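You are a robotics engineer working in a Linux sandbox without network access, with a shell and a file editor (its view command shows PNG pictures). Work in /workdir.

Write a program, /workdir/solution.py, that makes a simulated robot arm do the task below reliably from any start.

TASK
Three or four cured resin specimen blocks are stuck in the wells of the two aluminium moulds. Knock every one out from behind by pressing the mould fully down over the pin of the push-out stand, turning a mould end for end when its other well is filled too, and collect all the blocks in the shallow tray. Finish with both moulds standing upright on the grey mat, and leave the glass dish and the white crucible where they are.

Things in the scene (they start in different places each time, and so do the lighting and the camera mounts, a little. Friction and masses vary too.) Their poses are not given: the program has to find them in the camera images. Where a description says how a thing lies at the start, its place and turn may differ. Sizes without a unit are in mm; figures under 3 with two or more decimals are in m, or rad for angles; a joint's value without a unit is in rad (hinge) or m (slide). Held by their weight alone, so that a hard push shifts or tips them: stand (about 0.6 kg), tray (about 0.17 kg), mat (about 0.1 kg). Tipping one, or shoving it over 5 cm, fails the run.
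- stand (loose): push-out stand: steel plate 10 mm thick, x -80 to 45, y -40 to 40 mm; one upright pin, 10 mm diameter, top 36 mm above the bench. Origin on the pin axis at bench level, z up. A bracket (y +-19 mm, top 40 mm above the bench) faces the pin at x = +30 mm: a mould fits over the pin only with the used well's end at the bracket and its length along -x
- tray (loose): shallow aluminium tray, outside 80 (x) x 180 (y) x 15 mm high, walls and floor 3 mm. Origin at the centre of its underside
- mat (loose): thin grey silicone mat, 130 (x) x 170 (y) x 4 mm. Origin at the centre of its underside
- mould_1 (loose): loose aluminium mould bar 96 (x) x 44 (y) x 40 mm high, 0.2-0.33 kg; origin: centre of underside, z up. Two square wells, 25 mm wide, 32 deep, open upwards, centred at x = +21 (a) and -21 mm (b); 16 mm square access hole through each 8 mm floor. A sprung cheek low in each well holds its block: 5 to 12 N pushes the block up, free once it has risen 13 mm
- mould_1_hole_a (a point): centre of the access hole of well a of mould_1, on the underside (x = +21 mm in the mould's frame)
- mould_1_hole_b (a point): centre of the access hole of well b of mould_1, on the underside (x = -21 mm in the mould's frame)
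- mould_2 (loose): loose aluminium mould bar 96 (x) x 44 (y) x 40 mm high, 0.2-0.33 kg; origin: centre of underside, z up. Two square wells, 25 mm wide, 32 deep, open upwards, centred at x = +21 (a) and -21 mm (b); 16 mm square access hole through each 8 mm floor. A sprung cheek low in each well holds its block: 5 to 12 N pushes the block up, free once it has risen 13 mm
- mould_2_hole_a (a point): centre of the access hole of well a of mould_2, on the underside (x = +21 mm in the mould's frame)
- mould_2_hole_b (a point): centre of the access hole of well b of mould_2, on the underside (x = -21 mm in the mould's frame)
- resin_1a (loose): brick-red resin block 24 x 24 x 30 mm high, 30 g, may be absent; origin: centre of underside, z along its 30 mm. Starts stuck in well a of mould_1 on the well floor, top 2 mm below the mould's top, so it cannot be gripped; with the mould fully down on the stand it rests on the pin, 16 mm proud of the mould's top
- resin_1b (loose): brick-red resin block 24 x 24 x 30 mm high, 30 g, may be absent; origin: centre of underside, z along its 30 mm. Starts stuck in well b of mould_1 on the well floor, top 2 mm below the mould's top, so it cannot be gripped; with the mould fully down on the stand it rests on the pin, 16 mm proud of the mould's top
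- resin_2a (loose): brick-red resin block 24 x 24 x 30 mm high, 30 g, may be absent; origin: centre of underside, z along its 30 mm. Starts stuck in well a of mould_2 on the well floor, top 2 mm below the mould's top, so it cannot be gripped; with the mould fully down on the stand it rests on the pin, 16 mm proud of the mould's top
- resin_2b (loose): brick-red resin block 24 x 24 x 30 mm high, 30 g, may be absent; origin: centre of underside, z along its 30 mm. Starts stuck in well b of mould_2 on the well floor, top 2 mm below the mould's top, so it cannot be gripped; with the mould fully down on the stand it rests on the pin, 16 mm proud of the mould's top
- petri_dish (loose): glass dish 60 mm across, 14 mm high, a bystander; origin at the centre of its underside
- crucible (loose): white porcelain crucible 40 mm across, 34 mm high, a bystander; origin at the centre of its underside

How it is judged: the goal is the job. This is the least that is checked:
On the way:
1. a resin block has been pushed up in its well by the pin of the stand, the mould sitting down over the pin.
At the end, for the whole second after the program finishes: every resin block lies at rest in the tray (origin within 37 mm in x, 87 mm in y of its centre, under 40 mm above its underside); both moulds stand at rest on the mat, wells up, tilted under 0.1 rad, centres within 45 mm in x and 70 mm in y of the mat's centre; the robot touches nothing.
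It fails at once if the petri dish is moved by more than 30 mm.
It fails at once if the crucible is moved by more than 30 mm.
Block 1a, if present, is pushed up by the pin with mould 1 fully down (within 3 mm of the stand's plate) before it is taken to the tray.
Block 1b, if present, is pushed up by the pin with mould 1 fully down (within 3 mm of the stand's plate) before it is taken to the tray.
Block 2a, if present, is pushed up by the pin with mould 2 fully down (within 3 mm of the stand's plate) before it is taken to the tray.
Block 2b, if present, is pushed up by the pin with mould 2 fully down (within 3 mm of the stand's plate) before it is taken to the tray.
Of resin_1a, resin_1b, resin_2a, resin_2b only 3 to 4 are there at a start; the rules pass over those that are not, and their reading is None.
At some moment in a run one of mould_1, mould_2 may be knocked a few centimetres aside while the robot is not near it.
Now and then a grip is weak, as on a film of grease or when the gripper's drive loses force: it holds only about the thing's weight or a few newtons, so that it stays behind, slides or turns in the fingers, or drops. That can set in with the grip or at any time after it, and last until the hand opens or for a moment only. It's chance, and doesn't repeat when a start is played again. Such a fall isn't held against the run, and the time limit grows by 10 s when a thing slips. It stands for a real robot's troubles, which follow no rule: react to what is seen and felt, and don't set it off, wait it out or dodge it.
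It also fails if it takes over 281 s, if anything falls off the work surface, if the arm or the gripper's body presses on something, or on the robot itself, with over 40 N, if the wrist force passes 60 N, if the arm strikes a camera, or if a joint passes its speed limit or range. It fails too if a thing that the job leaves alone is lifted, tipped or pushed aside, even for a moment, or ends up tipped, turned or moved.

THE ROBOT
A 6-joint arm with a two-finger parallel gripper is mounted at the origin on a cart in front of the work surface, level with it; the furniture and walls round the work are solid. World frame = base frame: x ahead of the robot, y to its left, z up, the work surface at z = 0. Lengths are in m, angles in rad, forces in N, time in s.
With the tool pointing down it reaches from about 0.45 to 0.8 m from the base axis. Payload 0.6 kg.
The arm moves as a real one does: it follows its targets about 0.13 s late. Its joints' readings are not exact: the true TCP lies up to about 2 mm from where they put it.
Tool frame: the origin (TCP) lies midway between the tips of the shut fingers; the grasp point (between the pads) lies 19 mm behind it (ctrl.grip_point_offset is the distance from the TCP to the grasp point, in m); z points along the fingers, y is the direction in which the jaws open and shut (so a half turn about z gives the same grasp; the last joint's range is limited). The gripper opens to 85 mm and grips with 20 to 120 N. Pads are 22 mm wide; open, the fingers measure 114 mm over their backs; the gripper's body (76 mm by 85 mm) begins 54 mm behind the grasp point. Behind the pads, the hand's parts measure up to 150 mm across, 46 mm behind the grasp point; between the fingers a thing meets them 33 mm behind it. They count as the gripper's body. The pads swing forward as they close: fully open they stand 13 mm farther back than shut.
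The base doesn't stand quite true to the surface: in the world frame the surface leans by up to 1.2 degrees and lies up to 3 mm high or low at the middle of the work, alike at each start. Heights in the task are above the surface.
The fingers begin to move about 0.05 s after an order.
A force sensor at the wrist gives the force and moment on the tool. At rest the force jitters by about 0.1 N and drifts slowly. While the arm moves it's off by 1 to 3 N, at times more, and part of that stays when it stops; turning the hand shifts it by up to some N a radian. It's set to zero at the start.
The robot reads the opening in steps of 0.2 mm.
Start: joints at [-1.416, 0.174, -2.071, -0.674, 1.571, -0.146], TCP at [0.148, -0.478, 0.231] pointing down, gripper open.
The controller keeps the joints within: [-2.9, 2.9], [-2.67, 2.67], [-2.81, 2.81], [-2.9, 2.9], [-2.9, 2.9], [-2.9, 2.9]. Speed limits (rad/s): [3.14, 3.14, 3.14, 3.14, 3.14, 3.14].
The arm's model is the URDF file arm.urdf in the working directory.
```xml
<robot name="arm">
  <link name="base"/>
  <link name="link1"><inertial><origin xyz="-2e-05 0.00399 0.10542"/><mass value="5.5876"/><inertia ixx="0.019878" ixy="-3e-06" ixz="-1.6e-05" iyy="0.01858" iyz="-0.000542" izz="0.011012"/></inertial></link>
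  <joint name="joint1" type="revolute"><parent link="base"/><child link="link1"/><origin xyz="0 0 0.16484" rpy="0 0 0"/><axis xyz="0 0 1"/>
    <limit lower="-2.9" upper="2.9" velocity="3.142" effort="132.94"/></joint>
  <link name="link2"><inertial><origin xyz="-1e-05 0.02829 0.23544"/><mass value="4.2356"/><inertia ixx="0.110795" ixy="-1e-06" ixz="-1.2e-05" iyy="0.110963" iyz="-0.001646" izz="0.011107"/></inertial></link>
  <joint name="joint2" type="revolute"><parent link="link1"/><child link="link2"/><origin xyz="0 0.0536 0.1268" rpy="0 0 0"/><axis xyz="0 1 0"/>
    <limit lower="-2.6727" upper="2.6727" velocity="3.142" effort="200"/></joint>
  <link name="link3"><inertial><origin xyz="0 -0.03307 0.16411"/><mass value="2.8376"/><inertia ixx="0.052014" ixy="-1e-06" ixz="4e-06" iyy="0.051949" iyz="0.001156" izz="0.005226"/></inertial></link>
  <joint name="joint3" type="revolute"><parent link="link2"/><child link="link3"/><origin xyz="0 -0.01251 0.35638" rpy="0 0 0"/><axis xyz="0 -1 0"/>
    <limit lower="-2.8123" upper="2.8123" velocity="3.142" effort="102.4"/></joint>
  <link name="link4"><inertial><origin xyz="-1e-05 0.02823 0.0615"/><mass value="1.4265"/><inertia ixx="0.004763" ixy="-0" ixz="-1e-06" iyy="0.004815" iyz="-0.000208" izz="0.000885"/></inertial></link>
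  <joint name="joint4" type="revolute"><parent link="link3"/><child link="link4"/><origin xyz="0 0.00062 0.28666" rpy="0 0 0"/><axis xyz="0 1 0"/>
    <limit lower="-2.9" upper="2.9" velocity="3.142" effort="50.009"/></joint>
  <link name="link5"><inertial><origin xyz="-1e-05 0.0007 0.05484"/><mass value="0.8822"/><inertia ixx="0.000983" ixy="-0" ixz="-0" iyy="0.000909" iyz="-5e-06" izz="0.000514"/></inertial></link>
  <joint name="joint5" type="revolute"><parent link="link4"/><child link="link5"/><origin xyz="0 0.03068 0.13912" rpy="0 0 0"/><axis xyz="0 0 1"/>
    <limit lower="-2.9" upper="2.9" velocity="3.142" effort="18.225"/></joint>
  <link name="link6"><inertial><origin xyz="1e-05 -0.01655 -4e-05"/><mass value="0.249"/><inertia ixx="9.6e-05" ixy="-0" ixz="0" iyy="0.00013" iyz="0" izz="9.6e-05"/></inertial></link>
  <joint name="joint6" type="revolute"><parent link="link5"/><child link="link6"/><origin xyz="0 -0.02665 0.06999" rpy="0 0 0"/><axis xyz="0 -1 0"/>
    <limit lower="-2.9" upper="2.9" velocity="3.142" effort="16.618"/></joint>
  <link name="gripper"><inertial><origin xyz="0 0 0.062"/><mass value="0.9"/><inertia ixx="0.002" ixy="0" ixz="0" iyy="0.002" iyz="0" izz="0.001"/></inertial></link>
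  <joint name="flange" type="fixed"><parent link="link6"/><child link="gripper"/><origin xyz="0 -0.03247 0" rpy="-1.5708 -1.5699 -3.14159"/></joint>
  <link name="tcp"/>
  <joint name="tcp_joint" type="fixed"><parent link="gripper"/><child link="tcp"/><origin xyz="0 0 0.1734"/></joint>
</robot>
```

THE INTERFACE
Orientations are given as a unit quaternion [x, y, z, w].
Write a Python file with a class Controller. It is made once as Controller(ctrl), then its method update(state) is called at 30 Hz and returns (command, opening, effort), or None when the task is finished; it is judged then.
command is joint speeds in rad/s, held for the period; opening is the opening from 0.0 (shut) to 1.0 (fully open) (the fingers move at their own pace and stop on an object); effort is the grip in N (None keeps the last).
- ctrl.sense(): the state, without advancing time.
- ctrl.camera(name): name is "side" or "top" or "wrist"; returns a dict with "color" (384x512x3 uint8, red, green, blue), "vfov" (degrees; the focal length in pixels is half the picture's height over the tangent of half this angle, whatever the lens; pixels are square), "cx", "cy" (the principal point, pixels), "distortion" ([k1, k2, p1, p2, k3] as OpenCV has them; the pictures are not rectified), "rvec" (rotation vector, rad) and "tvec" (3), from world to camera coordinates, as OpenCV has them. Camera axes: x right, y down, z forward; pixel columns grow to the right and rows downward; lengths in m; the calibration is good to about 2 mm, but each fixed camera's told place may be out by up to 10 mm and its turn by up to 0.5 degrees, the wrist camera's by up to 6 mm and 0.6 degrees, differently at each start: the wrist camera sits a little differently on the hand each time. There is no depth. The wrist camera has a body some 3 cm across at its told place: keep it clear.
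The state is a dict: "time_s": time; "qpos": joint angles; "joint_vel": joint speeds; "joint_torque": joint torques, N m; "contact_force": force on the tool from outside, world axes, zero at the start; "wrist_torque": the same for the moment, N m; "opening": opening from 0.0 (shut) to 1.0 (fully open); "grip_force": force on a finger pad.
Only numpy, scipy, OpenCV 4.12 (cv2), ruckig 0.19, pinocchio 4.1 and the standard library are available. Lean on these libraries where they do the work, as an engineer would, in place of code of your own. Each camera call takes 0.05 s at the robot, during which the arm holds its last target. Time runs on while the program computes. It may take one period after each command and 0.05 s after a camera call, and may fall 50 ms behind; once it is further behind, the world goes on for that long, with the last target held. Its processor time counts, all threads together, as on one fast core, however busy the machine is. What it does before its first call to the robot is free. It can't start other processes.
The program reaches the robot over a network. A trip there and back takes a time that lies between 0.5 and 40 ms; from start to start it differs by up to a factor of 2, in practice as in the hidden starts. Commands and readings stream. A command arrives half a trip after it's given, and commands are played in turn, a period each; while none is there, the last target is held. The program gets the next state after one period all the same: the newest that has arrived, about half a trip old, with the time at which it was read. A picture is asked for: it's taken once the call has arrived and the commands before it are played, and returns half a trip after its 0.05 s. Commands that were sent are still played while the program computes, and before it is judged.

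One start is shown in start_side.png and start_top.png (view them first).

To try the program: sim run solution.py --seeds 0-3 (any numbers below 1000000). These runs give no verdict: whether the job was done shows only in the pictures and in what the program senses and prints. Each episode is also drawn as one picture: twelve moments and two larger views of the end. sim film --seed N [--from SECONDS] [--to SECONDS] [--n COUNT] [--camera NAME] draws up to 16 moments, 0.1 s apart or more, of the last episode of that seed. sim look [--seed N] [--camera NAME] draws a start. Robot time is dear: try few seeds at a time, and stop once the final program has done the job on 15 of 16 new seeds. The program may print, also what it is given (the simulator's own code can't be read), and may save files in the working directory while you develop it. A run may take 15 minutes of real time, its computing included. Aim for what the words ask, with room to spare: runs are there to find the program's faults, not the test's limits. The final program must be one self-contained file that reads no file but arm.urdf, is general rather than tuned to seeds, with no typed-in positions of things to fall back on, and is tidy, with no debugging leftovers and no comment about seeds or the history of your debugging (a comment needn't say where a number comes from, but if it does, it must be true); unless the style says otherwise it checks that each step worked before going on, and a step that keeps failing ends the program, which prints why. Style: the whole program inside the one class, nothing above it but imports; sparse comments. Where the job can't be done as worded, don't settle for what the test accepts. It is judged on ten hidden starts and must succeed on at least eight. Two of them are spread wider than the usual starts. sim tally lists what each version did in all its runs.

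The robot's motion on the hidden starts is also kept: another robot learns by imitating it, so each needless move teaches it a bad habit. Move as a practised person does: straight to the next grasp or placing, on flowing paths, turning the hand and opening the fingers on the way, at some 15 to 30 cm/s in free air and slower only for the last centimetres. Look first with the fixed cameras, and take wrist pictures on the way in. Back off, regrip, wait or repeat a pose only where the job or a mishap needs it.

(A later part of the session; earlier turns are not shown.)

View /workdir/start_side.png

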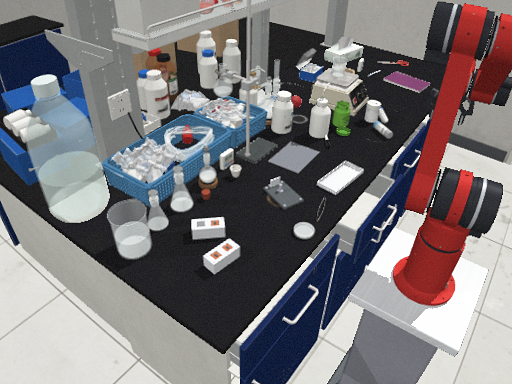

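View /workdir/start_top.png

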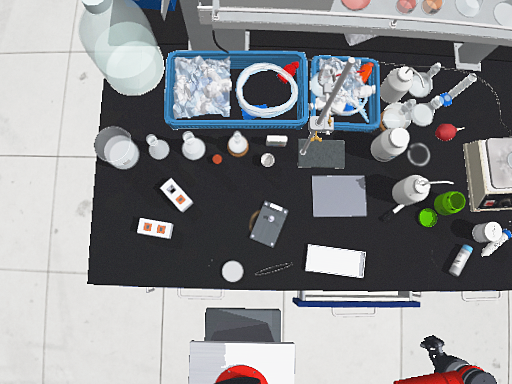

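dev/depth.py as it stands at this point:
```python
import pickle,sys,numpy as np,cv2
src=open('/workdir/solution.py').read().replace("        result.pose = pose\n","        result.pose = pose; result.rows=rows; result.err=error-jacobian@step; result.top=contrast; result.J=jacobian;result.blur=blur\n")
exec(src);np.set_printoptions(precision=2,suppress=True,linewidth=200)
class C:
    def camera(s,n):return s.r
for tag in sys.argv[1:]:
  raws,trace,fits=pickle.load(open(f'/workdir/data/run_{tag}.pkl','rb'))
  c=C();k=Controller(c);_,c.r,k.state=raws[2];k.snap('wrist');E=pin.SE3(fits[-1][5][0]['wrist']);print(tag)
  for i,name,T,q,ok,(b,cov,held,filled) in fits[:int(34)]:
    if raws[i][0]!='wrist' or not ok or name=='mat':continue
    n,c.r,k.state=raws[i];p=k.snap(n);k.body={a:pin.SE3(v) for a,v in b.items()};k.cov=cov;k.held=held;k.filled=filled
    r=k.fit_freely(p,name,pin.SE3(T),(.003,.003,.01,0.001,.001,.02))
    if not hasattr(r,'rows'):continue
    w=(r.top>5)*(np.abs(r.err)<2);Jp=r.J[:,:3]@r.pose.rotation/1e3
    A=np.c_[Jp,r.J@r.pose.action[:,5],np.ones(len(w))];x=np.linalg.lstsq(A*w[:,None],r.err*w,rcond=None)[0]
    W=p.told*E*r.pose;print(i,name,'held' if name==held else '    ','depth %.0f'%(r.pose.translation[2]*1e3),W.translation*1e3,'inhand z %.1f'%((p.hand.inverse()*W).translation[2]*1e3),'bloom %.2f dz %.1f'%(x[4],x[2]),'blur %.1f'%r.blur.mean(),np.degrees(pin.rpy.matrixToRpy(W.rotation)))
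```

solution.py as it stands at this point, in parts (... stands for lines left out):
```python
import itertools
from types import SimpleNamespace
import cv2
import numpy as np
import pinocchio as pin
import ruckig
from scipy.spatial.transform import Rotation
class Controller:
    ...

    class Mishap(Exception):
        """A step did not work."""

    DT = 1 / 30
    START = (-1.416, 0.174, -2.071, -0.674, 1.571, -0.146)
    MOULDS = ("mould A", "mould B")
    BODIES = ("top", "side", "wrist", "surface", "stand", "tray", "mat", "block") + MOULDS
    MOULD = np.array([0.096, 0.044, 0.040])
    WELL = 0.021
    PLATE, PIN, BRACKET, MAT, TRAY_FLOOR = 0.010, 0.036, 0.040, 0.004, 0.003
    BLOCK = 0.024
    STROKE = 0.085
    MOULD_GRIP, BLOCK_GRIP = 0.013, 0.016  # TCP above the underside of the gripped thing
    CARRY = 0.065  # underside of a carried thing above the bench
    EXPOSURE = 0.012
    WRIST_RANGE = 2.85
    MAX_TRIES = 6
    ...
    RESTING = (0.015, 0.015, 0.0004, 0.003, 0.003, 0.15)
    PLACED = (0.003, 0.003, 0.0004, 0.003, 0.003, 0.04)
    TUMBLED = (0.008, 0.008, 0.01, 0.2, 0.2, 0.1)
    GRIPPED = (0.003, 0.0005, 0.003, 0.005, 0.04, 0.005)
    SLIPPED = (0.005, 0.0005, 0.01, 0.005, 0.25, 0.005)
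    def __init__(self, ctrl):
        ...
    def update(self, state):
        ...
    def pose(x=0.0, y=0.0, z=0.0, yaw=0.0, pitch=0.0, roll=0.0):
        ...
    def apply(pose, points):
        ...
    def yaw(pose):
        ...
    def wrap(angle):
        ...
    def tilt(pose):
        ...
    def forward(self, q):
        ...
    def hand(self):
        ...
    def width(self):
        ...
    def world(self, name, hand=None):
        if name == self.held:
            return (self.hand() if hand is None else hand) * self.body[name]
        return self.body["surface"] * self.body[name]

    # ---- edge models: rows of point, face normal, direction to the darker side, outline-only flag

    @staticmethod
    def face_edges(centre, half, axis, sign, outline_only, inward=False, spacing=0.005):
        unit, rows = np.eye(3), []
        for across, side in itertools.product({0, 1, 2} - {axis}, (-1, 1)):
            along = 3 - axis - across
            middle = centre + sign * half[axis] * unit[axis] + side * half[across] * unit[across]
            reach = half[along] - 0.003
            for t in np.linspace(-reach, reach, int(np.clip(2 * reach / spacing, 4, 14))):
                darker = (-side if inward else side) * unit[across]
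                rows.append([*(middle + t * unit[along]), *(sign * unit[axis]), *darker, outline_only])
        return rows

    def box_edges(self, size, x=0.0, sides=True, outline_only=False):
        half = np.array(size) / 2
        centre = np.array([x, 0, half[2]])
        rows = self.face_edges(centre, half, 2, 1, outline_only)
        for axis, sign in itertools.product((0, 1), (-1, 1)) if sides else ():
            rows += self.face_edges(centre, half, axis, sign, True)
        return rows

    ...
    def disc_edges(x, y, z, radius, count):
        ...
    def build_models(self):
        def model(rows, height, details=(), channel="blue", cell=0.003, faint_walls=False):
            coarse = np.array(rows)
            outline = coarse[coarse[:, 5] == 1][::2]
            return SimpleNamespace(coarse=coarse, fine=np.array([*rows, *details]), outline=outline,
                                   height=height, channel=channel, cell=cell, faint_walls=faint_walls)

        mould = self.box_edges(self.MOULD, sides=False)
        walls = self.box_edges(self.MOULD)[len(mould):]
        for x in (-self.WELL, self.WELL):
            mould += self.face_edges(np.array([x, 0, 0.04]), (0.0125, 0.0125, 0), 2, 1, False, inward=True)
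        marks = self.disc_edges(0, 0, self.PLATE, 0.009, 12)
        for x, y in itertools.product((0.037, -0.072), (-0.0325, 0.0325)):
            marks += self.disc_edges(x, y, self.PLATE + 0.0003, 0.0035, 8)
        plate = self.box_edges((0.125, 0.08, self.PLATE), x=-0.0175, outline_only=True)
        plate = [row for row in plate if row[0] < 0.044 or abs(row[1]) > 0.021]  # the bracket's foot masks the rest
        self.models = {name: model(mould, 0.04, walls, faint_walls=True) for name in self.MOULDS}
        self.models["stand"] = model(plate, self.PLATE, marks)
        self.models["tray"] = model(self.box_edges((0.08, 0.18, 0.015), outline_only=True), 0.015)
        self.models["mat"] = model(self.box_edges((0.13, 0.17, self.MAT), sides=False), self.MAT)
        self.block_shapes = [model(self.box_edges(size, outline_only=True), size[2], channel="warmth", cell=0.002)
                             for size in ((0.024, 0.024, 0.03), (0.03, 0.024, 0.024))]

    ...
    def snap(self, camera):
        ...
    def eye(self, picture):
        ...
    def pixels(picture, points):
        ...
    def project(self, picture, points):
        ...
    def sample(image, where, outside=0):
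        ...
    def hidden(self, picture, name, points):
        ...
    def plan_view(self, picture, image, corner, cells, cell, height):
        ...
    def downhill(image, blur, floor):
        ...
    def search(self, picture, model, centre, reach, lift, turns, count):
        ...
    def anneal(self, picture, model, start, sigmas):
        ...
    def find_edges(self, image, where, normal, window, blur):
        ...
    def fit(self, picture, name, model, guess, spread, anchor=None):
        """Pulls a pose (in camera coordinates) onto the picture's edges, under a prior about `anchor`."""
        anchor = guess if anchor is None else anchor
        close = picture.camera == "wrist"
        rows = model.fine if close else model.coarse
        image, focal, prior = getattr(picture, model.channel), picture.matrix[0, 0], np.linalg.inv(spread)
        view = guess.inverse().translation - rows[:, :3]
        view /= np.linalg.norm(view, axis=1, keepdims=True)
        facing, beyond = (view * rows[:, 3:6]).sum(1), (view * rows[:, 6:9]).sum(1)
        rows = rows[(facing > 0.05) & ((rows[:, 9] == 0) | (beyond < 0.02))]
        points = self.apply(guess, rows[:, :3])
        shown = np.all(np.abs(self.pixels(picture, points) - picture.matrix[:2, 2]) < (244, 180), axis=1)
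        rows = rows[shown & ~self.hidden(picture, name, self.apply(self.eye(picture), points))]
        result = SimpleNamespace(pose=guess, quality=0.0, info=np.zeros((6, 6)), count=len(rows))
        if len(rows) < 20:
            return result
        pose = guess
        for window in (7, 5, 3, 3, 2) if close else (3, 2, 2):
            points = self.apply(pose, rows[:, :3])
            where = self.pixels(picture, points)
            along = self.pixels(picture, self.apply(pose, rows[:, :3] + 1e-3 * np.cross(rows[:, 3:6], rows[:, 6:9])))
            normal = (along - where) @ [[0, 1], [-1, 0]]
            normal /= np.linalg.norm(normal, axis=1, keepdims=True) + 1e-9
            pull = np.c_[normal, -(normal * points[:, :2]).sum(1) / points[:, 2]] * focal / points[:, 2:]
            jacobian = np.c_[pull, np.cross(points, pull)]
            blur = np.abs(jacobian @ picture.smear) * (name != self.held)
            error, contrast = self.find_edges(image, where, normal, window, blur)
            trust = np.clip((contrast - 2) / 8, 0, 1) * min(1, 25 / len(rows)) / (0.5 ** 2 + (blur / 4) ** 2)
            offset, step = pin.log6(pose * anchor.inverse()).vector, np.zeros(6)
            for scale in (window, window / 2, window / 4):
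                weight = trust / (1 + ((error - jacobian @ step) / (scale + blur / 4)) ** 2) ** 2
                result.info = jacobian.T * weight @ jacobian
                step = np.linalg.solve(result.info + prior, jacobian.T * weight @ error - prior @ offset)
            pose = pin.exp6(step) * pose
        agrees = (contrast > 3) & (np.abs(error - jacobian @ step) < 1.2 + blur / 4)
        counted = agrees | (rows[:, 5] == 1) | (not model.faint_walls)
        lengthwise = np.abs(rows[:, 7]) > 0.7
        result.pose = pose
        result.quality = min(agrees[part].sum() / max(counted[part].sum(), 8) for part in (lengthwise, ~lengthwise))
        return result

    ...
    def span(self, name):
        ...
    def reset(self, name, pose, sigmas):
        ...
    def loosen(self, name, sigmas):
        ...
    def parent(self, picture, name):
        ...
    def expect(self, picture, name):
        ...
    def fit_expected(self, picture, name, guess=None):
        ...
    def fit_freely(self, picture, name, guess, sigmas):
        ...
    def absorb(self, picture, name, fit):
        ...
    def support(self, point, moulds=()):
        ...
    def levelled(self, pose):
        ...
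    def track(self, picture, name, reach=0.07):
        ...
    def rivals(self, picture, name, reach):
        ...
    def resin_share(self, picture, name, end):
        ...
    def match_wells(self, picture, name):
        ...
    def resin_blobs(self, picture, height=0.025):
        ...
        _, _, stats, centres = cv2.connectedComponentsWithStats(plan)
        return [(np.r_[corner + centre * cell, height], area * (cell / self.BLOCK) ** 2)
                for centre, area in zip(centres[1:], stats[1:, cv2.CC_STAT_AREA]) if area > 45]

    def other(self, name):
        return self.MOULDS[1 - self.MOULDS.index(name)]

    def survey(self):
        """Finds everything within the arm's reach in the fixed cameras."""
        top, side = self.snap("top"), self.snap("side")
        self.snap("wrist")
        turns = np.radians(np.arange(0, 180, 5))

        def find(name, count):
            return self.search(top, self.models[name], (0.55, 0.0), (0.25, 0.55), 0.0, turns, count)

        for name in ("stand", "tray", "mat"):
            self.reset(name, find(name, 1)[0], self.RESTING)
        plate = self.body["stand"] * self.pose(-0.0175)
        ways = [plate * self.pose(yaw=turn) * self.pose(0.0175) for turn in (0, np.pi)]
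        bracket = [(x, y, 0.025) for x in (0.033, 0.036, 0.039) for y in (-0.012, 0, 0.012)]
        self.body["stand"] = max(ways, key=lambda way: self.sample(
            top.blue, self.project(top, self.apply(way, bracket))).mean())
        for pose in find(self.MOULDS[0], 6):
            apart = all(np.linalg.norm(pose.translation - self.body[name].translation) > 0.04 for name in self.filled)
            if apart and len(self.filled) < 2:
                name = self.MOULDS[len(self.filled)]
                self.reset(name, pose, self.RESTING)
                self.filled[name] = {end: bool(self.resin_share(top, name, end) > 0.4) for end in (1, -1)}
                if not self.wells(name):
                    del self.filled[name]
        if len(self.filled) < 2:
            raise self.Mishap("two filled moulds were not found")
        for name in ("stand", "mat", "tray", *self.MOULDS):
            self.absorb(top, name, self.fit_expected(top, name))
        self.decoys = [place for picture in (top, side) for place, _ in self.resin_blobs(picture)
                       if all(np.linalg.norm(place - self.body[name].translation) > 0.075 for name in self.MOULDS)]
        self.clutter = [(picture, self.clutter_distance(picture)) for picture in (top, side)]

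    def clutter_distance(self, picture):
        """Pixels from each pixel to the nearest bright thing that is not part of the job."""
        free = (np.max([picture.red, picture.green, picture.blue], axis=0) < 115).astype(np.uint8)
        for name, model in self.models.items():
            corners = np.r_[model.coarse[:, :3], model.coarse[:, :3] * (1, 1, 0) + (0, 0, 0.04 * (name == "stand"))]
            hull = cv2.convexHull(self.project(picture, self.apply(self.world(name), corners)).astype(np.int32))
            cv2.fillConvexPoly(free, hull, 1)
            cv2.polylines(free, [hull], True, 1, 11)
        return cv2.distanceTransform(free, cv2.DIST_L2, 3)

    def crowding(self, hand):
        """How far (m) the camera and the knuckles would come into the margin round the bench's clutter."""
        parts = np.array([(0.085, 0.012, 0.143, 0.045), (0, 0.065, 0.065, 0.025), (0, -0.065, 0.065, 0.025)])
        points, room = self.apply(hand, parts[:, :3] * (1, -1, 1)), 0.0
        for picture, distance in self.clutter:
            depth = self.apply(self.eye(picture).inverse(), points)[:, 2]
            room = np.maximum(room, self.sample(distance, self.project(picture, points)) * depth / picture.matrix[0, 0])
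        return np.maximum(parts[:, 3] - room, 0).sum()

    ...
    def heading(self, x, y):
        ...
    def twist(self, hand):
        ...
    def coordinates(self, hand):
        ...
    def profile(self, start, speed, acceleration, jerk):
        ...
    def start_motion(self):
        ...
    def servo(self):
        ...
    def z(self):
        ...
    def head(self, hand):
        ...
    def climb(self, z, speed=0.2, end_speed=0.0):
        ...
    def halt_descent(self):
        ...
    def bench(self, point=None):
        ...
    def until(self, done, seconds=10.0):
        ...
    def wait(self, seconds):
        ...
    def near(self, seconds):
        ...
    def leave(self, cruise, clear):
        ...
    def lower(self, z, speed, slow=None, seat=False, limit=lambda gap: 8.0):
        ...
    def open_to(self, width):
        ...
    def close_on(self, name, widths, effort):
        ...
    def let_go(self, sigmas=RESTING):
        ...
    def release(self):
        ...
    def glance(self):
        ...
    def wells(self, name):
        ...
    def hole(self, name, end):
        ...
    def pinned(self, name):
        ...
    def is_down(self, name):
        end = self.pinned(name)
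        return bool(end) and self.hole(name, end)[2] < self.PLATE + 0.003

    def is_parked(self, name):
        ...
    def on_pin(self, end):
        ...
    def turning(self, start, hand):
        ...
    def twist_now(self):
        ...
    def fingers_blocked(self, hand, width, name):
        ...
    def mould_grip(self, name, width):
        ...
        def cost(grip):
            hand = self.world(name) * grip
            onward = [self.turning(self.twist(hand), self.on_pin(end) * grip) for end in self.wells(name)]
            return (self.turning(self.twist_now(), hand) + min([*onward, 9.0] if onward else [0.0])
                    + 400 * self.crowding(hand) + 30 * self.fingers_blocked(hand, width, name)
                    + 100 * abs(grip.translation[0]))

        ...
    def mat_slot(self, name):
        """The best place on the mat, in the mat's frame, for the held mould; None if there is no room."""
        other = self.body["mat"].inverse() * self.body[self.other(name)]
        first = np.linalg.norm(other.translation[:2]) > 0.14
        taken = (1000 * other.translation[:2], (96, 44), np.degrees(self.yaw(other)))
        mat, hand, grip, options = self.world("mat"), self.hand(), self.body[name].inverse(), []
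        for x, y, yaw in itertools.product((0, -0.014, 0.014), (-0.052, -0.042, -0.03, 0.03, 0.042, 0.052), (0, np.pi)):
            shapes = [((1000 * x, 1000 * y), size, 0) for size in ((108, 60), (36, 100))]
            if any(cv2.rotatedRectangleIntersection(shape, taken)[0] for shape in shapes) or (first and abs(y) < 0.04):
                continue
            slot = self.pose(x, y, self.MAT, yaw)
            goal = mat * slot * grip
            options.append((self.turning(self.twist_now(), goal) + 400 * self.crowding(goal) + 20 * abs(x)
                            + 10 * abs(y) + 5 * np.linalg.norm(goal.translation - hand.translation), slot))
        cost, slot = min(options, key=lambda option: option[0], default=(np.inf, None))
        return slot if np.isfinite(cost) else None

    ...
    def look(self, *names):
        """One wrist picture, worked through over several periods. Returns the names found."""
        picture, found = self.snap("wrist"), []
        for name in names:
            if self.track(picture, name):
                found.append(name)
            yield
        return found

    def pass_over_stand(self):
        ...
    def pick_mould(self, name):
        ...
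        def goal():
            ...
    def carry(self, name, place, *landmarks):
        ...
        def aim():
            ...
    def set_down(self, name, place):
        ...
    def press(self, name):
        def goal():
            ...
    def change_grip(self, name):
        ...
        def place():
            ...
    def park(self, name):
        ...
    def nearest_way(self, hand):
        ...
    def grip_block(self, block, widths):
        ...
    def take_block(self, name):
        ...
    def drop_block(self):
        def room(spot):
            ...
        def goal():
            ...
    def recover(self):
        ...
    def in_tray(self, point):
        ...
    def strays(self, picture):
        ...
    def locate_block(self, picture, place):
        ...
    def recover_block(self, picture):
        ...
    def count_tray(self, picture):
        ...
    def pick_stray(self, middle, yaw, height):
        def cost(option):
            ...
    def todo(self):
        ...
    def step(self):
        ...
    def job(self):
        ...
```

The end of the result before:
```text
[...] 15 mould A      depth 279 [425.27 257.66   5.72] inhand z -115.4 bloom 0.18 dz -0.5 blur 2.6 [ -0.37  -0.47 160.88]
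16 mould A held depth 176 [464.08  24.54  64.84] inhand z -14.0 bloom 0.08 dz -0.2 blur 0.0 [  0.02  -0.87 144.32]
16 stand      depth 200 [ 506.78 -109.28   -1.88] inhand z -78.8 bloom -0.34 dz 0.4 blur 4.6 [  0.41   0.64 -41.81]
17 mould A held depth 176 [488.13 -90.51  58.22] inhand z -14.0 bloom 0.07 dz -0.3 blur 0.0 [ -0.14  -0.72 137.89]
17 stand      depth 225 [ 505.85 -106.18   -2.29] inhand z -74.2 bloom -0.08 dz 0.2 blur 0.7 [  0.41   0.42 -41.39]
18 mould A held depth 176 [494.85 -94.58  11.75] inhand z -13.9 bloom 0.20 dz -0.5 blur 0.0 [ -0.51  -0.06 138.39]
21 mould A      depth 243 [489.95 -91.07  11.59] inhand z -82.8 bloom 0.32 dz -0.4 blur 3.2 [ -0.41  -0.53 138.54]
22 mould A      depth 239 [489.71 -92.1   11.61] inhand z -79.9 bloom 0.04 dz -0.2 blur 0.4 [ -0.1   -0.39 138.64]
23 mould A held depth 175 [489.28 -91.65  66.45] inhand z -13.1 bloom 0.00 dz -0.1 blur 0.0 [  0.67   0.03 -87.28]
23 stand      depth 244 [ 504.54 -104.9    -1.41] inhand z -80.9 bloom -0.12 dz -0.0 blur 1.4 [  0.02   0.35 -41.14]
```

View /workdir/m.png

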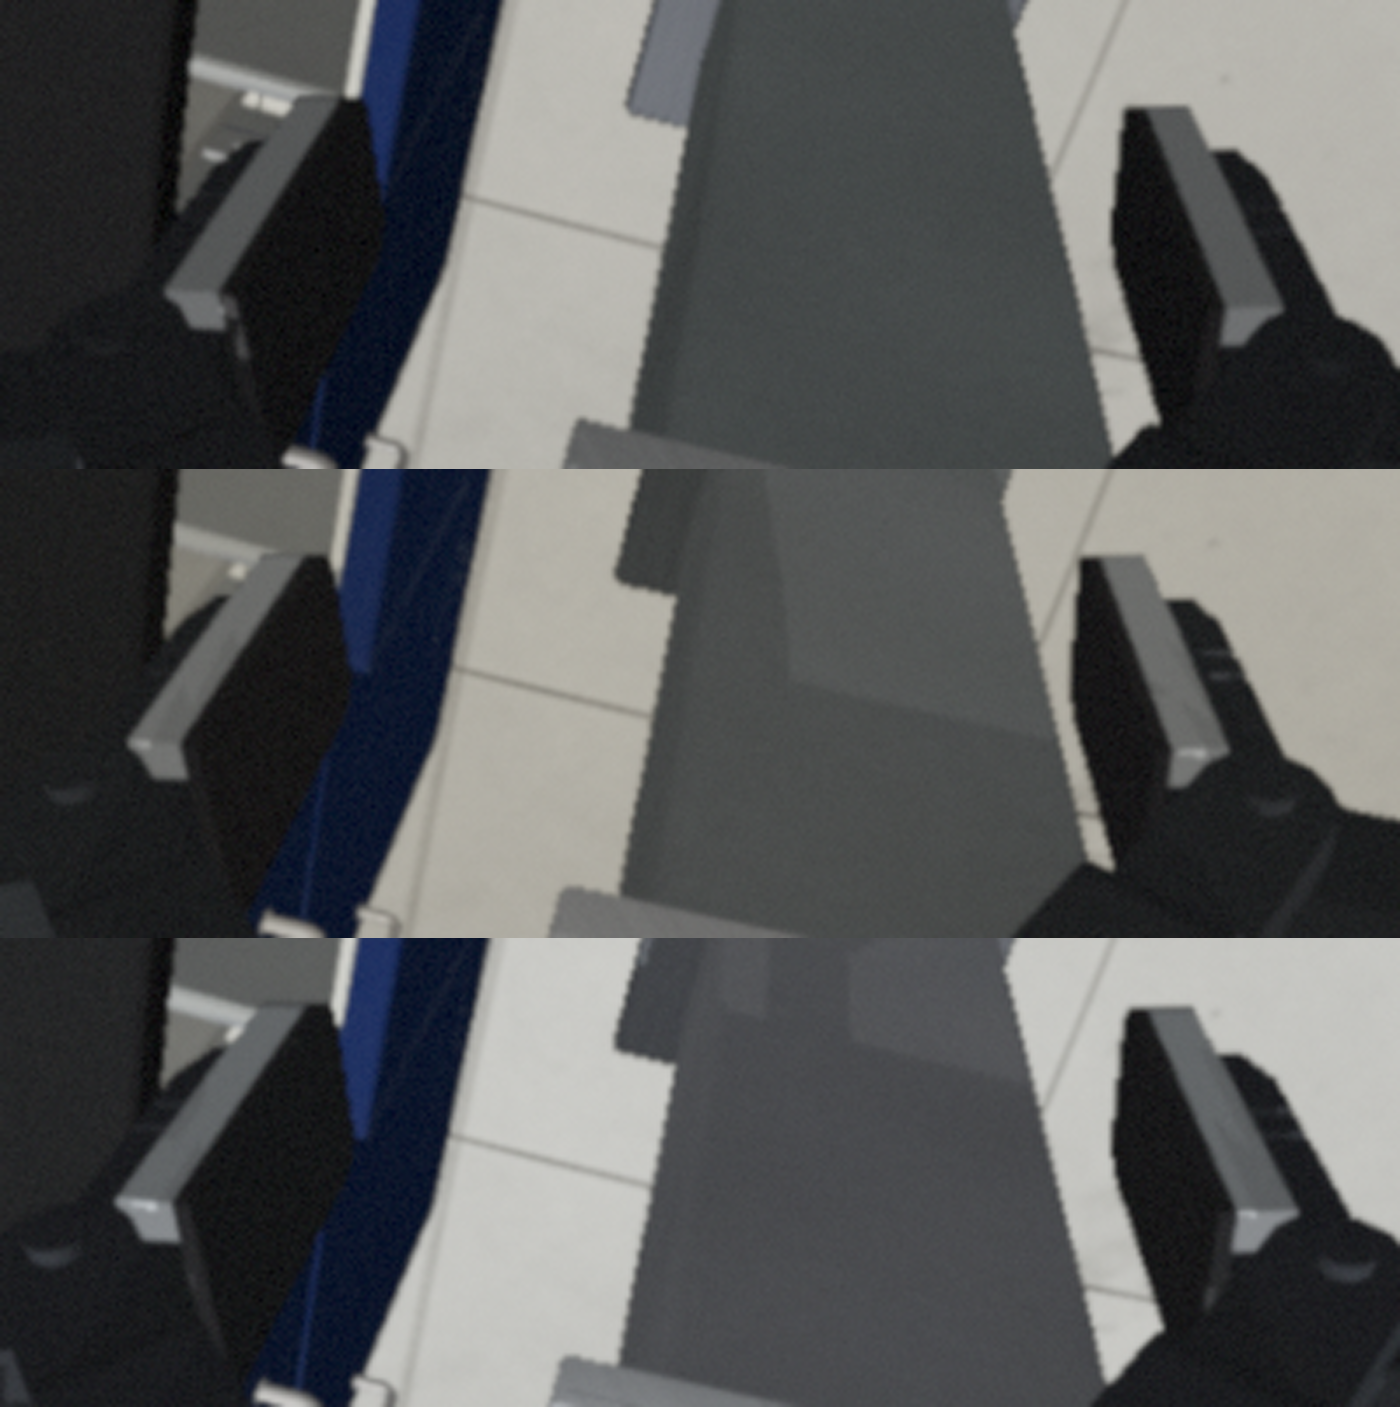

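```bash
cd /workdir; cat > dev/depth2.py <<'E'
exec(open('/workdir/dev/depth.py').read().split('for tag in')[0])
for tag in sys.argv[1:]:
  raws,trace,fits=pickle.load(open(f'/workdir/data/run_{tag}.pkl','rb'))
  c=C();k=Controller(c);_,c.r,k.state=raws[2];k.snap('wrist')
  i,name,T,q,ok,(b,cov,held,filled)=fits[-1];n,c.r,k.state=raws[i];p=k.snap(n);k.body={a:pin.SE3(v) for a,v in b.items()};k.cov=cov;k.held=held;k.filled=filled
  for name in('mat','mould A','mould B','tray'):
    r=k.fit_freely(p,name,k.expect(p,name)[0],(.003,.003,.01,0.001,.001,.02));print(name,r.quality,r.count,(k.parent(p,name).inverse()*r.pose).translation*1e3,k.body[name].translation*1e3)
raws,trace,fits=pickle.load(open(f'/workdir/data/run_2011.pkl','rb'))
I=[cv2.resize(raws[i][1]['color'][y:y+140,x:x+230,::-1],None,fx=6,fy=6,interpolation=cv2.INTER_CUBIC) for i,y,x in((11,120,110),(8,150,120))]
cv2.imwrite('m.png',np.vstack(I))
E
python dev/depth2.py 1903 2018
```

View /workdir/m.png

```text
mat 1.0 29 [ 571.19 -309.12   -1.15] [ 571.97 -310.9    -0.  ]
mould A 0.9130434782608695 86 [ 556.46 -353.03    5.43] [ 556.18 -352.99    4.07]
mould B 1.0 93 [ 576.49 -271.56    5.1 ] [ 577.31 -273.01    4.13]
tray 0.0 0 [ 432.42 -277.72   -0.  ] [ 432.42 -277.72   -0.  ]
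mat 1.0 25 [ 611.04 -216.15   -0.  ] [ 611.58 -217.19   -0.05]
mould A 1.0 65 [ 612.85 -249.55    5.31] [ 613.61 -250.46    4.2 ]
mould B 0.85 74 [ 613.67 -174.17    5.22] [ 615.13 -176.46    4.  ]
tray 0.0 0 [ 415.02 -385.07   -0.03] [ 415.02 -385.07   -0.03]
```

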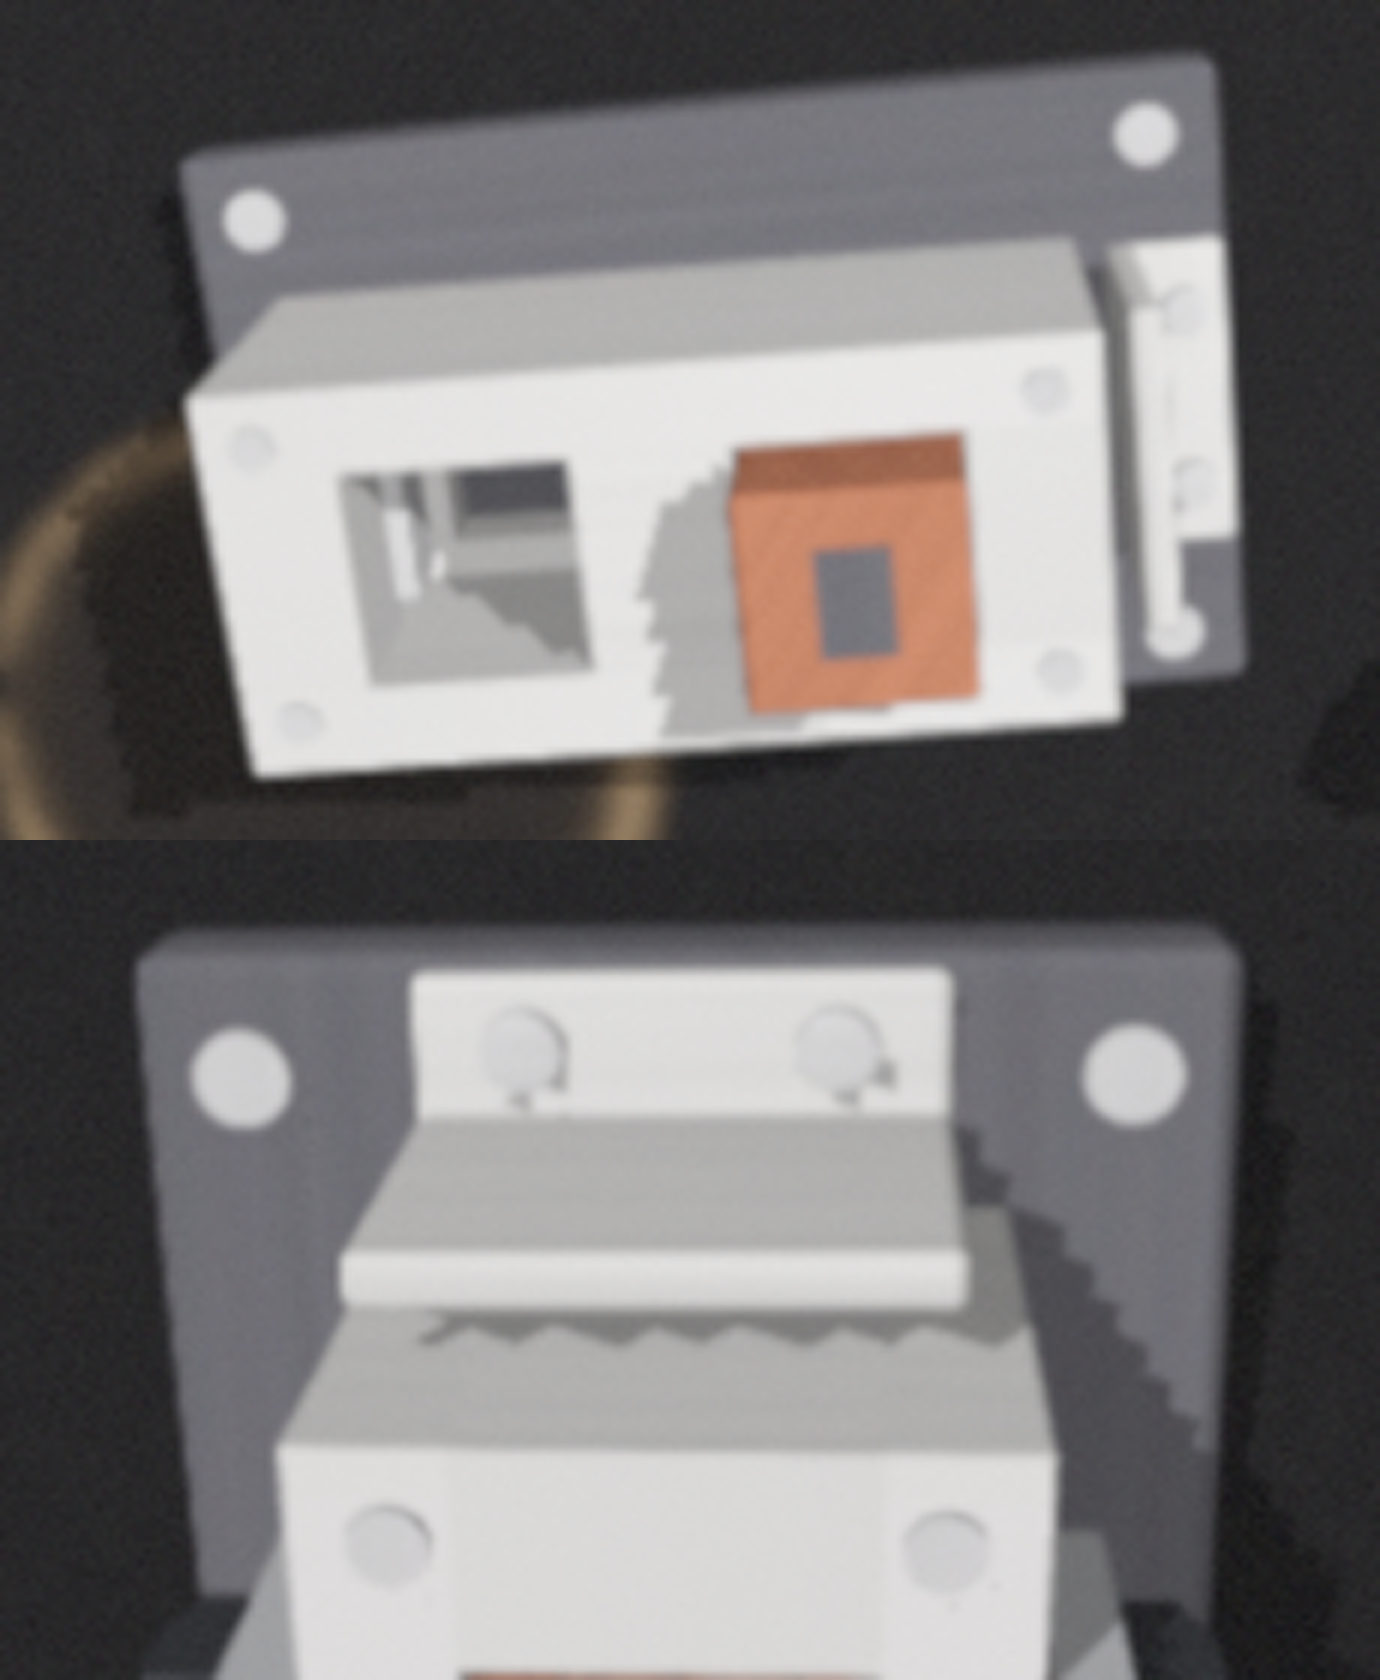

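```bash
cd /workdir; cat > dev/fing.py <<'E'
exec(open('/workdir/dev/depth.py').read().split('for tag in')[0])
from scipy.optimize import least_squares
# zoomed pixel picks: dark-face tip corners (left near, right near, right far), strip corners
picks={'1903':(0,[(361,98),(1126,107),(1112,240)],dict(Ltip_in=(336,98),Ltop_in=(221,291),Ltop_out=(165,290),Rtip_in=(1147,107),Rtip_out=(1188,107),Rtop_in=(1226,311),Rtop_out=(1283,308))),
'2009':(469,[(326,556),(1080,557),(1071,680)],dict(Ltip_in=(301,556),Ltip_out=(261,556),Ltop_in=(182,743),Ltop_out=(127,741),Rtip_in=(1102,557),Rtip_out=(1143,556),Rtop_in=(1174,753),Rtop_out=(1229,750))),
'2013':(938,[(330,1005),(1127,1011),(1112,1140)],dict(Ltip_in=(304,1005),Ltop_in=(175,1204),Ltop_out=(115,1200),Rtip_in=(1149,1010),Rtip_out=(1192,1008),Rtop_in=(1238,1214),Rtop_out=(1299,1213)))}
for tag,(y0,P,S) in picks.items():
  raws,trace,fits=pickle.load(open(f'/workdir/data/run_{tag}.pkl','rb'))
  c=C();k=Controller(c);_,c.r,k.state=raws[2];p=k.snap('wrist');E=pin.SE3(fits[-1][5][0]['wrist'])
  und=lambda a:cv2.undistortPoints(((np.array(a,float)-[0,y0]+.5)/3.5-.5+[20,250])[None],p.matrix,c.r['distortion'],P=p.matrix)[:,0]
  X=np.array([(11,42.5,13),(11,-42.5,13)])/1e3
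  def cam(t): return p.hand.inverse()*p.told*pin.SE3(E.rotation,t)
  r=least_squares(lambda t:(k.pixels(p,k.apply(cam(t).inverse(),X))-und(P[:2])).ravel(),np.zeros(3));print(tag,r.x*1e3,E.translation*1e3,r.fun)
  T=cam(r.x)
  for n,a in S.items():
    d=T.rotation@np.linalg.solve(p.matrix,np.r_[und([a])[0],1]);print('  ',n,(T.translation+d*(.011-T.translation[0])/d[0])*1e3)
E
python dev/fing.py
cat > dev/calib.py <<'E'
exec(open('/workdir/dev/depth.py').read().split('for tag in')[0])
data=[]
for tag in sys.argv[1:]:
  raws,trace,fits=pickle.load(open(f'/workdir/data/run_{tag}.pkl','rb'))
  c=C();k=Controller(c);_,c.r,k.state=raws[2];k.snap('wrist');E=pin.SE3(fits[-1][5][0]['wrist']);Z=[];St=[]
  for i,name,T,q,ok,(b,cov,held,filled) in fits:
    if raws[i][0]!='wrist' or not ok or name=='mat':continue
    n,c.r,k.state=raws[i];p=k.snap(n);k.body={a:pin.SE3(v) for a,v in b.items()};k.cov=cov;k.held=held;k.filled=filled
    r=k.fit_freely(p,name,pin.SE3(T),(.003,.003,.005,0.001,.001,.02))
    if not hasattr(r,'rows') or r.blur.mean()>2.6:continue
    W=p.told*E*r.pose
    if name=='stand':St.append((r,W))
    elif name!=held and k.pinned(name):Z.append(W.translation[2])
  z0=np.median(Z)-.0105
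  for r,W in St:
    R=r.rows;Jp=r.J[:,:3]@r.pose.rotation/1e3;err=r.err-Jp[:,2]*(z0-W.translation[2])*1e3
    top=R[:,5]==1;scr=top&(R[:,9]==0)&(np.abs(R[:,1])>.02);col=top&(R[:,9]==0)&(np.abs(R[:,1])<.02);out=R[:,9]==1
    sy=np.abs(R[:,1])>.0399;sx=(R[:,0]>.0449)|(R[:,0]<-.0799)
    B=np.c_[scr*(R[:,0]>0)*Jp[:,0],scr*(R[:,0]<0)*Jp[:,0],scr*np.sign(R[:,1])*Jp[:,1],scr*Jp[:,2],scr*(Jp*R[:,6:9]).sum(1),col*(Jp*R[:,6:9]).sum(1),out*(sy*np.sign(R[:,1])*Jp[:,1]+sx*np.sign(R[:,0])*Jp[:,0]),out*top*Jp[:,2],out*(R[:,2]<.001)*Jp[:,2]]
    w=(r.top>5)*(np.abs(r.err)<2)/(1+r.blur/3)
    A=np.c_[Jp[:,:2],r.J@r.pose.action[:,5]]*w[:,None];Pj=np.eye(len(R))-A@np.linalg.pinv(A)
    data.append((Pj@(B*w[:,None]),Pj@(err*w)))
B=np.vstack([d[0] for d in data]);e=np.concatenate([d[1] for d in data])
x=np.linalg.lstsq(B,e,rcond=None)[0];print('front x, rear x, y, z, radius, collar r, outline, top z, bottom z\n',x,np.std(e),np.std(e-B@x),'\n',np.sqrt(np.diag(np.linalg.inv(B.T@B)))*np.std(e-B@x))
B=np.delete(B,3,1);print(np.linalg.lstsq(B,e,rcond=None)[0])
E
python dev/calib.py 1903 2009 2011 2018
```

```text
1903 [-1.05 -4.91  1.15] [-0.78 -4.88  0.3 ] [ 0.02  1.94 -0.02 -1.93]
   Ltip_in [11.   45.89 11.67]
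   Ltop_in [11.   45.23 45.68]
   Ltop_out [11.   50.6  45.91]
   Rtip_in [ 11.   -44.52  14.47]
   Rtip_out [ 11.   -49.03  14.68]
   Rtop_in [ 11.   -44.12  48.28]
   Rtop_out [ 11.   -49.23  48.22]
2009 [ 2.6  -3.81 -0.87] [ 2.75 -5.58 -0.66] [ 0.    0.11 -0.   -0.11]
   Ltip_in [11.   45.45 13.02]
   Ltip_out [11.   50.16 13.2 ]
   Ltop_in [11.   44.74 46.73]
   Ltop_out [11.   50.14 46.87]
   Rtip_in [ 11.   -44.95  13.16]
   Rtip_out [ 11.   -49.61  13.11]
   Rtop_in [ 11.   -44.92  47.15]
   Rtop_out [ 11.   -49.96  47.  ]
2013 [-1.16  0.13  6.87] [-1.09  4.8  -1.09] [ 0.01  1.16 -0.01 -1.16]
   Ltip_in [11.   45.69 12.25]
   Ltop_in [11.   44.9  46.73]
   Ltop_out [11.   50.53 46.61]
   Rtip_in [ 11.   -44.7   13.71]
   Rtip_out [ 11.   -49.39  13.48]
   Rtop_in [ 11.   -44.52  47.6 ]
   Rtop_out [ 11.   -49.68  47.8 ]
front x, rear x, y, z, radius, collar r, outline, top z, bottom z
 [-0.82  0.83 -0.43  0.61 -0.06 -0.3  -0.77  0.12  3.28] 0.678814958038009 0.29641639419666316 
 [0.03 0.04 0.03 0.15 0.01 0.07 0.03 0.15 0.18]
[-0.71  0.71 -0.32 -0.04 -0.23 -0.64 -0.45  2.68]
```

```bash
cd /workdir; cat > dev/d3.py <<'E'
exec(open('/workdir/dev/depth.py').read().split('for tag in')[0])
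for tag in sys.argv[1:]:
  raws,trace,fits=pickle.load(open(f'/workdir/data/run_{tag}.pkl','rb'))
  c=C();k=Controller(c);_,c.r,k.state=raws[2];k.snap('wrist');print(tag);m=0
  for i,name,T,q,ok,(b,cov,held,filled) in fits:
    if raws[i][0]!='wrist' or not ok:continue
    n,c.r,k.state=raws[i];p=k.snap(n);k.body={a:pin.SE3(v) for a,v in b.items()};k.cov=cov;k.held=held;k.filled=filled
    r=k.fit_freely(p,name,pin.SE3(T),(.003,.003,.01,0.001,0.01,.05));m+=1
    if m>12:break
    W=p.hand.inverse()*p.told*r.pose
    print(i,name,name==held,W.translation*1e3,np.degrees(pin.rpy.matrixToRpy(W.rotation)),'world yaw %.2f'%np.degrees(k.yaw(p.told*r.pose)),'E',k.body['wrist'].translation*1e3,np.degrees(pin.rpy.matrixToRpy(k.body['wrist'].rotation)))
E
python dev/d3.py 1903 2018
```

```text
1903
3 stand False [  -2.23   31.98 -122.8 ] [-0.17  0.49  3.28] world yaw -40.65 E [0. 0. 0.] [ 0. -0.  0.]
4 mould B False [ -10.07   20.68 -101.03] [ -0.8   -0.23 178.51] world yaw 145.80 E [-2.2  -2.45 -0.5 ] [ 0.18 -0.2   0.23]
5 mould B False [ -5.49  -9.8  -91.16] [   0.48   -0.33 -178.97] world yaw 146.11 E [-2.61 -2.72 -0.69] [ 0.08 -0.32  0.2 ]
6 mould B True [ -3.05  -2.61 -13.13] [   0.73   -0.15 -179.76] world yaw -81.48 E [-2.05 -2.42 -0.76] [ 0.09 -0.44  0.27]
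7 mould B True [ -3.    -2.66 -13.08] [   0.78   -0.18 -179.74] world yaw -41.93 E [-1.   -2.21 -0.18] [ 0.1  -0.5   0.18]
7 stand False [-30.53   0.46 -71.3 ] [   0.11   -0.93 -178.52] world yaw -40.72 E [-0.9  -2.2  -0.16] [ 0.11 -0.54  0.16]
8 mould B True [ -2.49  -2.71 -12.99] [   0.75    0.72 -179.7 ] world yaw -40.77 E [-0.94 -4.69 -0.79] [ 0.24 -0.45  0.18]
8 stand False [-22.35  -2.75 -25.54] [   0.14    0.16 -179.64] world yaw -40.72 E [-0.89 -4.68 -0.71] [ 0.24 -0.48  0.18]
12 mould B False [-10.54  23.8  -81.04] [-0.44  0.03 -5.92] world yaw -41.71 E [-1.13 -5.4  -0.97] [ 0.13 -0.42  0.2 ]
13 mould B True [ -5.59  -2.7  -11.48] [-0.64  0.42  0.46] world yaw -26.73 E [-1.18 -5.14 -0.87] [ 0.17 -0.41  0.19]
15 mould A False [ -28.99   15.84 -113.25] [  0.68  -0.82 177.98] world yaw 161.62 E [-1.07 -5.2  -0.38] [ 0.19 -0.45  0.2 ]
16 mould A True [ -6.25  -2.55 -11.86] [   0.6    -0.39 -179.5 ] world yaw 145.04 E [-1.   -5.29 -0.27] [ 0.17 -0.45  0.26]
2018
3 stand False [  18.53   25.35 -118.17] [-0.02 -0.17  2.73] world yaw -13.85 E [0. 0. 0.] [ 0. -0.  0.]
4 mould B False [ 17.44  -1.28 -97.88] [-0.38 -0.39 10.56] world yaw 69.38 E [-3.83 -1.9   0.42] [ 0.08 -0.23  0.21]
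5 mould B False [ -7.05  -1.75 -91.42] [ 0.13 -0.13  1.17] world yaw 69.43 E [-2.8  -1.3   0.91] [ 0.09 -0.3   0.23]
6 mould B True [ -1.09  -4.48 -11.55] [-0.07  0.27 -0.27] world yaw 20.59 E [-3.09 -0.97  1.26] [ 0.13 -0.27  0.26]
6 stand False [ -45.16 -117.23  -74.74] [ -0.04   0.36 -34.49] world yaw -13.63 E [-3.95 -1.16  1.59] [ 0.13 -0.2   0.08]
7 mould B True [ -1.06  -4.53 -11.41] [-0.02  0.35 -0.11] world yaw -13.44 E [-3.72 -1.65  1.79] [ 0.25 -0.39  0.4 ]
7 stand False [ 16.71  -6.18 -73.21] [-0.26  0.93 -0.64] world yaw -13.96 E [-3.74 -1.72  1.79] [ 0.26 -0.37  0.37]
8 mould B True [ -1.06  -4.6  -11.16] [-0.07  0.35 -0.04] world yaw -14.19 E [-3.42 -3.51  1.48] [ 0.18 -0.51  0.35]
8 stand False [ 18.43  -4.64 -24.49] [-0.55  0.05  0.34] world yaw -13.81 E [-3.45 -3.56  1.49] [ 0.19 -0.49  0.34]
11 mould B False [ -0.18  20.26 -79.95] [-0.35 -0.13 -3.92] world yaw -14.33 E [-3.33 -4.22  1.46] [ 0.05 -0.54  0.34]
12 mould B True [-3.8 -4.9 -9.5] [-0.66  0.1   0.35] world yaw -56.87 E [-3.44 -4.33  1.51] [ 0.05 -0.49  0.34]
12 stand False [ 25.58  19.23 -77.72] [-0.1   0.86 43.63] world yaw -13.58 E [-3.26 -4.43  2.13] [ 0.06 -0.53  0.32]
```

```bash
cd /workdir; python - <<'E'
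exec(open('/workdir/dev/ed.py').read())
rep('"stand", "tray", "mat", "block")','"stand", "tray", "mat", "block", "fingers")')
rep("inward=False, spacing=0.005):","inward=False):")
rep("int(np.clip(2 * reach / spacing, 4, 14))","int(np.clip(2 * reach / 0.005, 4 if inward else 6, 14))")
rep('''    def box_edges(self, size, x=0.0, sides=True, outline_only=False):''','''    def box_edges(self, size, x=0.0, z=0.0, sides=True, outline_only=False):''')
rep("centre = np.array([x, 0, half[2]])","centre = np.array([x, 0, z + half[2]])")
between('        marks = self.disc_edges','        self.models = {','''        marks = self.disc_edges(0, 0, self.PLATE, 0.0088, 12)
        for x, y in itertools.product((0.0363, -0.0713), (-0.0321, 0.0321)):
            marks += self.disc_edges(x, y, self.PLATE + 0.0003, 0.0035, 8)
        # The plate's edges are rounded, so it looks a little smaller than it is; the bracket's foot masks its front.
        plate = self.box_edges((0.1237, 0.0787, 0.0068), x=-0.0175, z=0.0027, outline_only=True)
        plate = [row for row in plate if row[0] < 0.044 or abs(row[1]) > 0.021]
        pads = []
        for side in (-1, 1):
            pads += [[0.011, side * 0.0449, z, 1, 0, 0, 0, -side, 0, 0] for z in np.linspace(0.016, 0.044, 9)]
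            pads += [[0.011, side * 0.05, z, 1, 0, 0, 0, side, 0, 0] for z in np.linspace(0.032, 0.044, 4)]
            pads += [[0.011, side * y, 0.0471, 1, 0, 0, 0, 0, -1, 0] for y in (0.046, 0.0473, 0.0486)]
        pads += [[0.011, -y, 0.013, 1, 0, 0, 0, 0, 1, 0] for y in np.linspace(0.0432, 0.0485, 7)]
''')
rep('''        self.models["stand"] =''','''        self.models["fingers"] = model(pads, 0.03)
        self.models["stand"] =''')
rep('''        rows = rows[shown & ~self.hidden(picture, name, self.apply(self.eye(picture), points))]
''','''        if name != "fingers":
            shown &= ~self.hidden(picture, name, self.apply(self.eye(picture), points))
        rows = rows[shown]
''')
rep('''    def survey(self):''','''    def calibrate_wrist(self, picture):
        """The open fingers in the wrist picture show how the camera sits on the hand."""
        self.held = "fingers"
        self.reset("fingers", self.pose(), [0.0003] * 3 + [0.005] * 3)
        guess = self.anneal(picture, self.models["fingers"], self.parent(picture, "fingers"), [0.004] * 3 + [0] * 3)
        seen = self.absorb(picture, "fingers", self.fit_expected(picture, "fingers", guess))
        self.held = None
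        return seen

    def survey(self):''')
rep('''        self.snap("wrist")
        turns''','''        self.calibrate_wrist(self.snap("wrist"))
        turns''')
rep('''        for name, model in self.models.items():
            corners''','''        for name in ("stand", "tray", "mat", *self.MOULDS):
            model = self.models[name]
            corners''')
rep("(0.085, 0.012, 0.143, 0.045)","(0.085, 0.012, 0.143, 0.037)")
rep("400 * self.crowding","300 * self.crowding",0)
rep("100 * abs(grip.translation[0])","200 * abs(grip.translation[0])")
rep("self.hole(name, end)[2] < self.PLATE + 0.003","self.hole(name, end)[2] < self.PLATE + 0.004")
save()
E
cat > dev/fing2.py <<'E'
exec(open('/workdir/dev/depth.py').read().split('for tag in')[0])
import time
out=[]
for tag in sys.argv[1:]:
  raws,trace,fits=pickle.load(open(f'/workdir/data/run_{tag}.pkl','rb'))
  c=C();k=Controller(c);_,c.r,k.state=raws[2];p=k.snap('wrist');t=time.time();ok=k.calibrate_wrist(p);t=time.time()-t
  k.held='fingers';r=k.fit_expected(p,'fingers');E=k.body['wrist']
  print(tag,ok,r.quality,E.translation*1e3,np.degrees(pin.rpy.matrixToRpy(E.rotation)),np.sqrt(np.diag(k.cov)[12:18])*1e3,t);print('   ',r.err.round(1))
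E
python dev/fing2.py 1903 2009 2011 2013 2018
```

```text
1903 True 1.0 [-2.02 -5.09  0.83] [ 0.11 -0.09 -0.14] [1.02 1.   0.93 5.72 5.88 5.  ] 0.019305706024169922
    [-0.2 -0.1 -0.1 -0.1 -0.1 -0.1 -0.  -0.1 -0.2 -0.2 -0.4 -0.6 -0.3 -0.  -0.   0.2 -0.1 -0.1 -0.2 -0.1 -0.1 -0.1 -0.2 -0.2 -0.1 -0.4 -0.5 -0.4 -0.5  0.1 -0.1  0.   0.1  0.   0.1  0.   0.   0.  -0. ]
2009 True 1.0 [ 2.18 -3.63 -1.06] [0.12 0.13 0.08] [1.02 1.   0.95 5.74 5.88 5.04] 0.0190427303314209
    [-0.2 -0.1 -0.3 -0.  -0.1 -0.1 -0.1 -0.2  0.  -0.3 -0.6 -0.7 -0.3  0.3  0.1  0.2 -0.1 -0.2 -0.2 -0.1 -0.1 -0.1 -0.2 -0.1 -0.1 -0.3 -0.5 -0.4 -0.5 -0.7 -0.6  0.1  0.2  0.1  0.1  0.   0.  -0.   0. ]
2011 True 1.0 [-2.69 -5.06 -0.48] [ 0.11 -0.15 -0.08] [1.02 1.   0.93 5.71 5.86 4.97] 0.01619100570678711
    [-0.2 -0.2 -0.1 -0.  -0.1 -0.1 -0.  -0.  -0.1 -0.1 -0.3 -0.4 -0.4 -0.1  0.   0.4 -0.  -0.  -0.2 -0.2 -0.3 -0.1 -0.1 -0.  -0.2 -0.4 -0.3 -0.2 -0.3 -0.   0.   0.   0.1  0.1  0.1  0.   0.  -0.  -0. ]
2013 True 1.0 [-0.97 -0.42  6.59] [-0.02  0.04 -0.01] [1.01 1.   0.93 5.7  5.85 4.95] 0.01572895050048828
    [ 0.   0.1 -0.1 -0.  -0.2 -0.2 -0.2 -0.1 -0.4 -0.4 -0.2 -0.3 -0.1  0.4 -0.2 -0.1  0.  -0.1 -0.1 -0.1 -0.1 -0.  -0.2 -0.2 -0.2 -0.2 -0.3 -0.3 -0.3 -0.3 -0.   0.3  0.3  0.1  0.1 -0.  -0.1 -0.1 -0.1]
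2018 False 0.0 [0. 0. 0.] [ 0. -0.  0.] [4. 4. 4. 7. 7. 7.] 0.014276504516601562
    [-0.3 -3.2  0.5  0.5 -3.2 -4.7  0.3 -3.6  1.   3.4  1.8  2.4  2.5  2.1  0.7 -2.6  1.4  0.5 -0.2 -2.6 -4.5  3.1  2.7  0.8  2.8  0.2  3.3 -0.9 -2.5 -0.1  5.1  3.  -5.8  1.9 -3.8 -3.5 -4.5 -1.7 -5.6]
```

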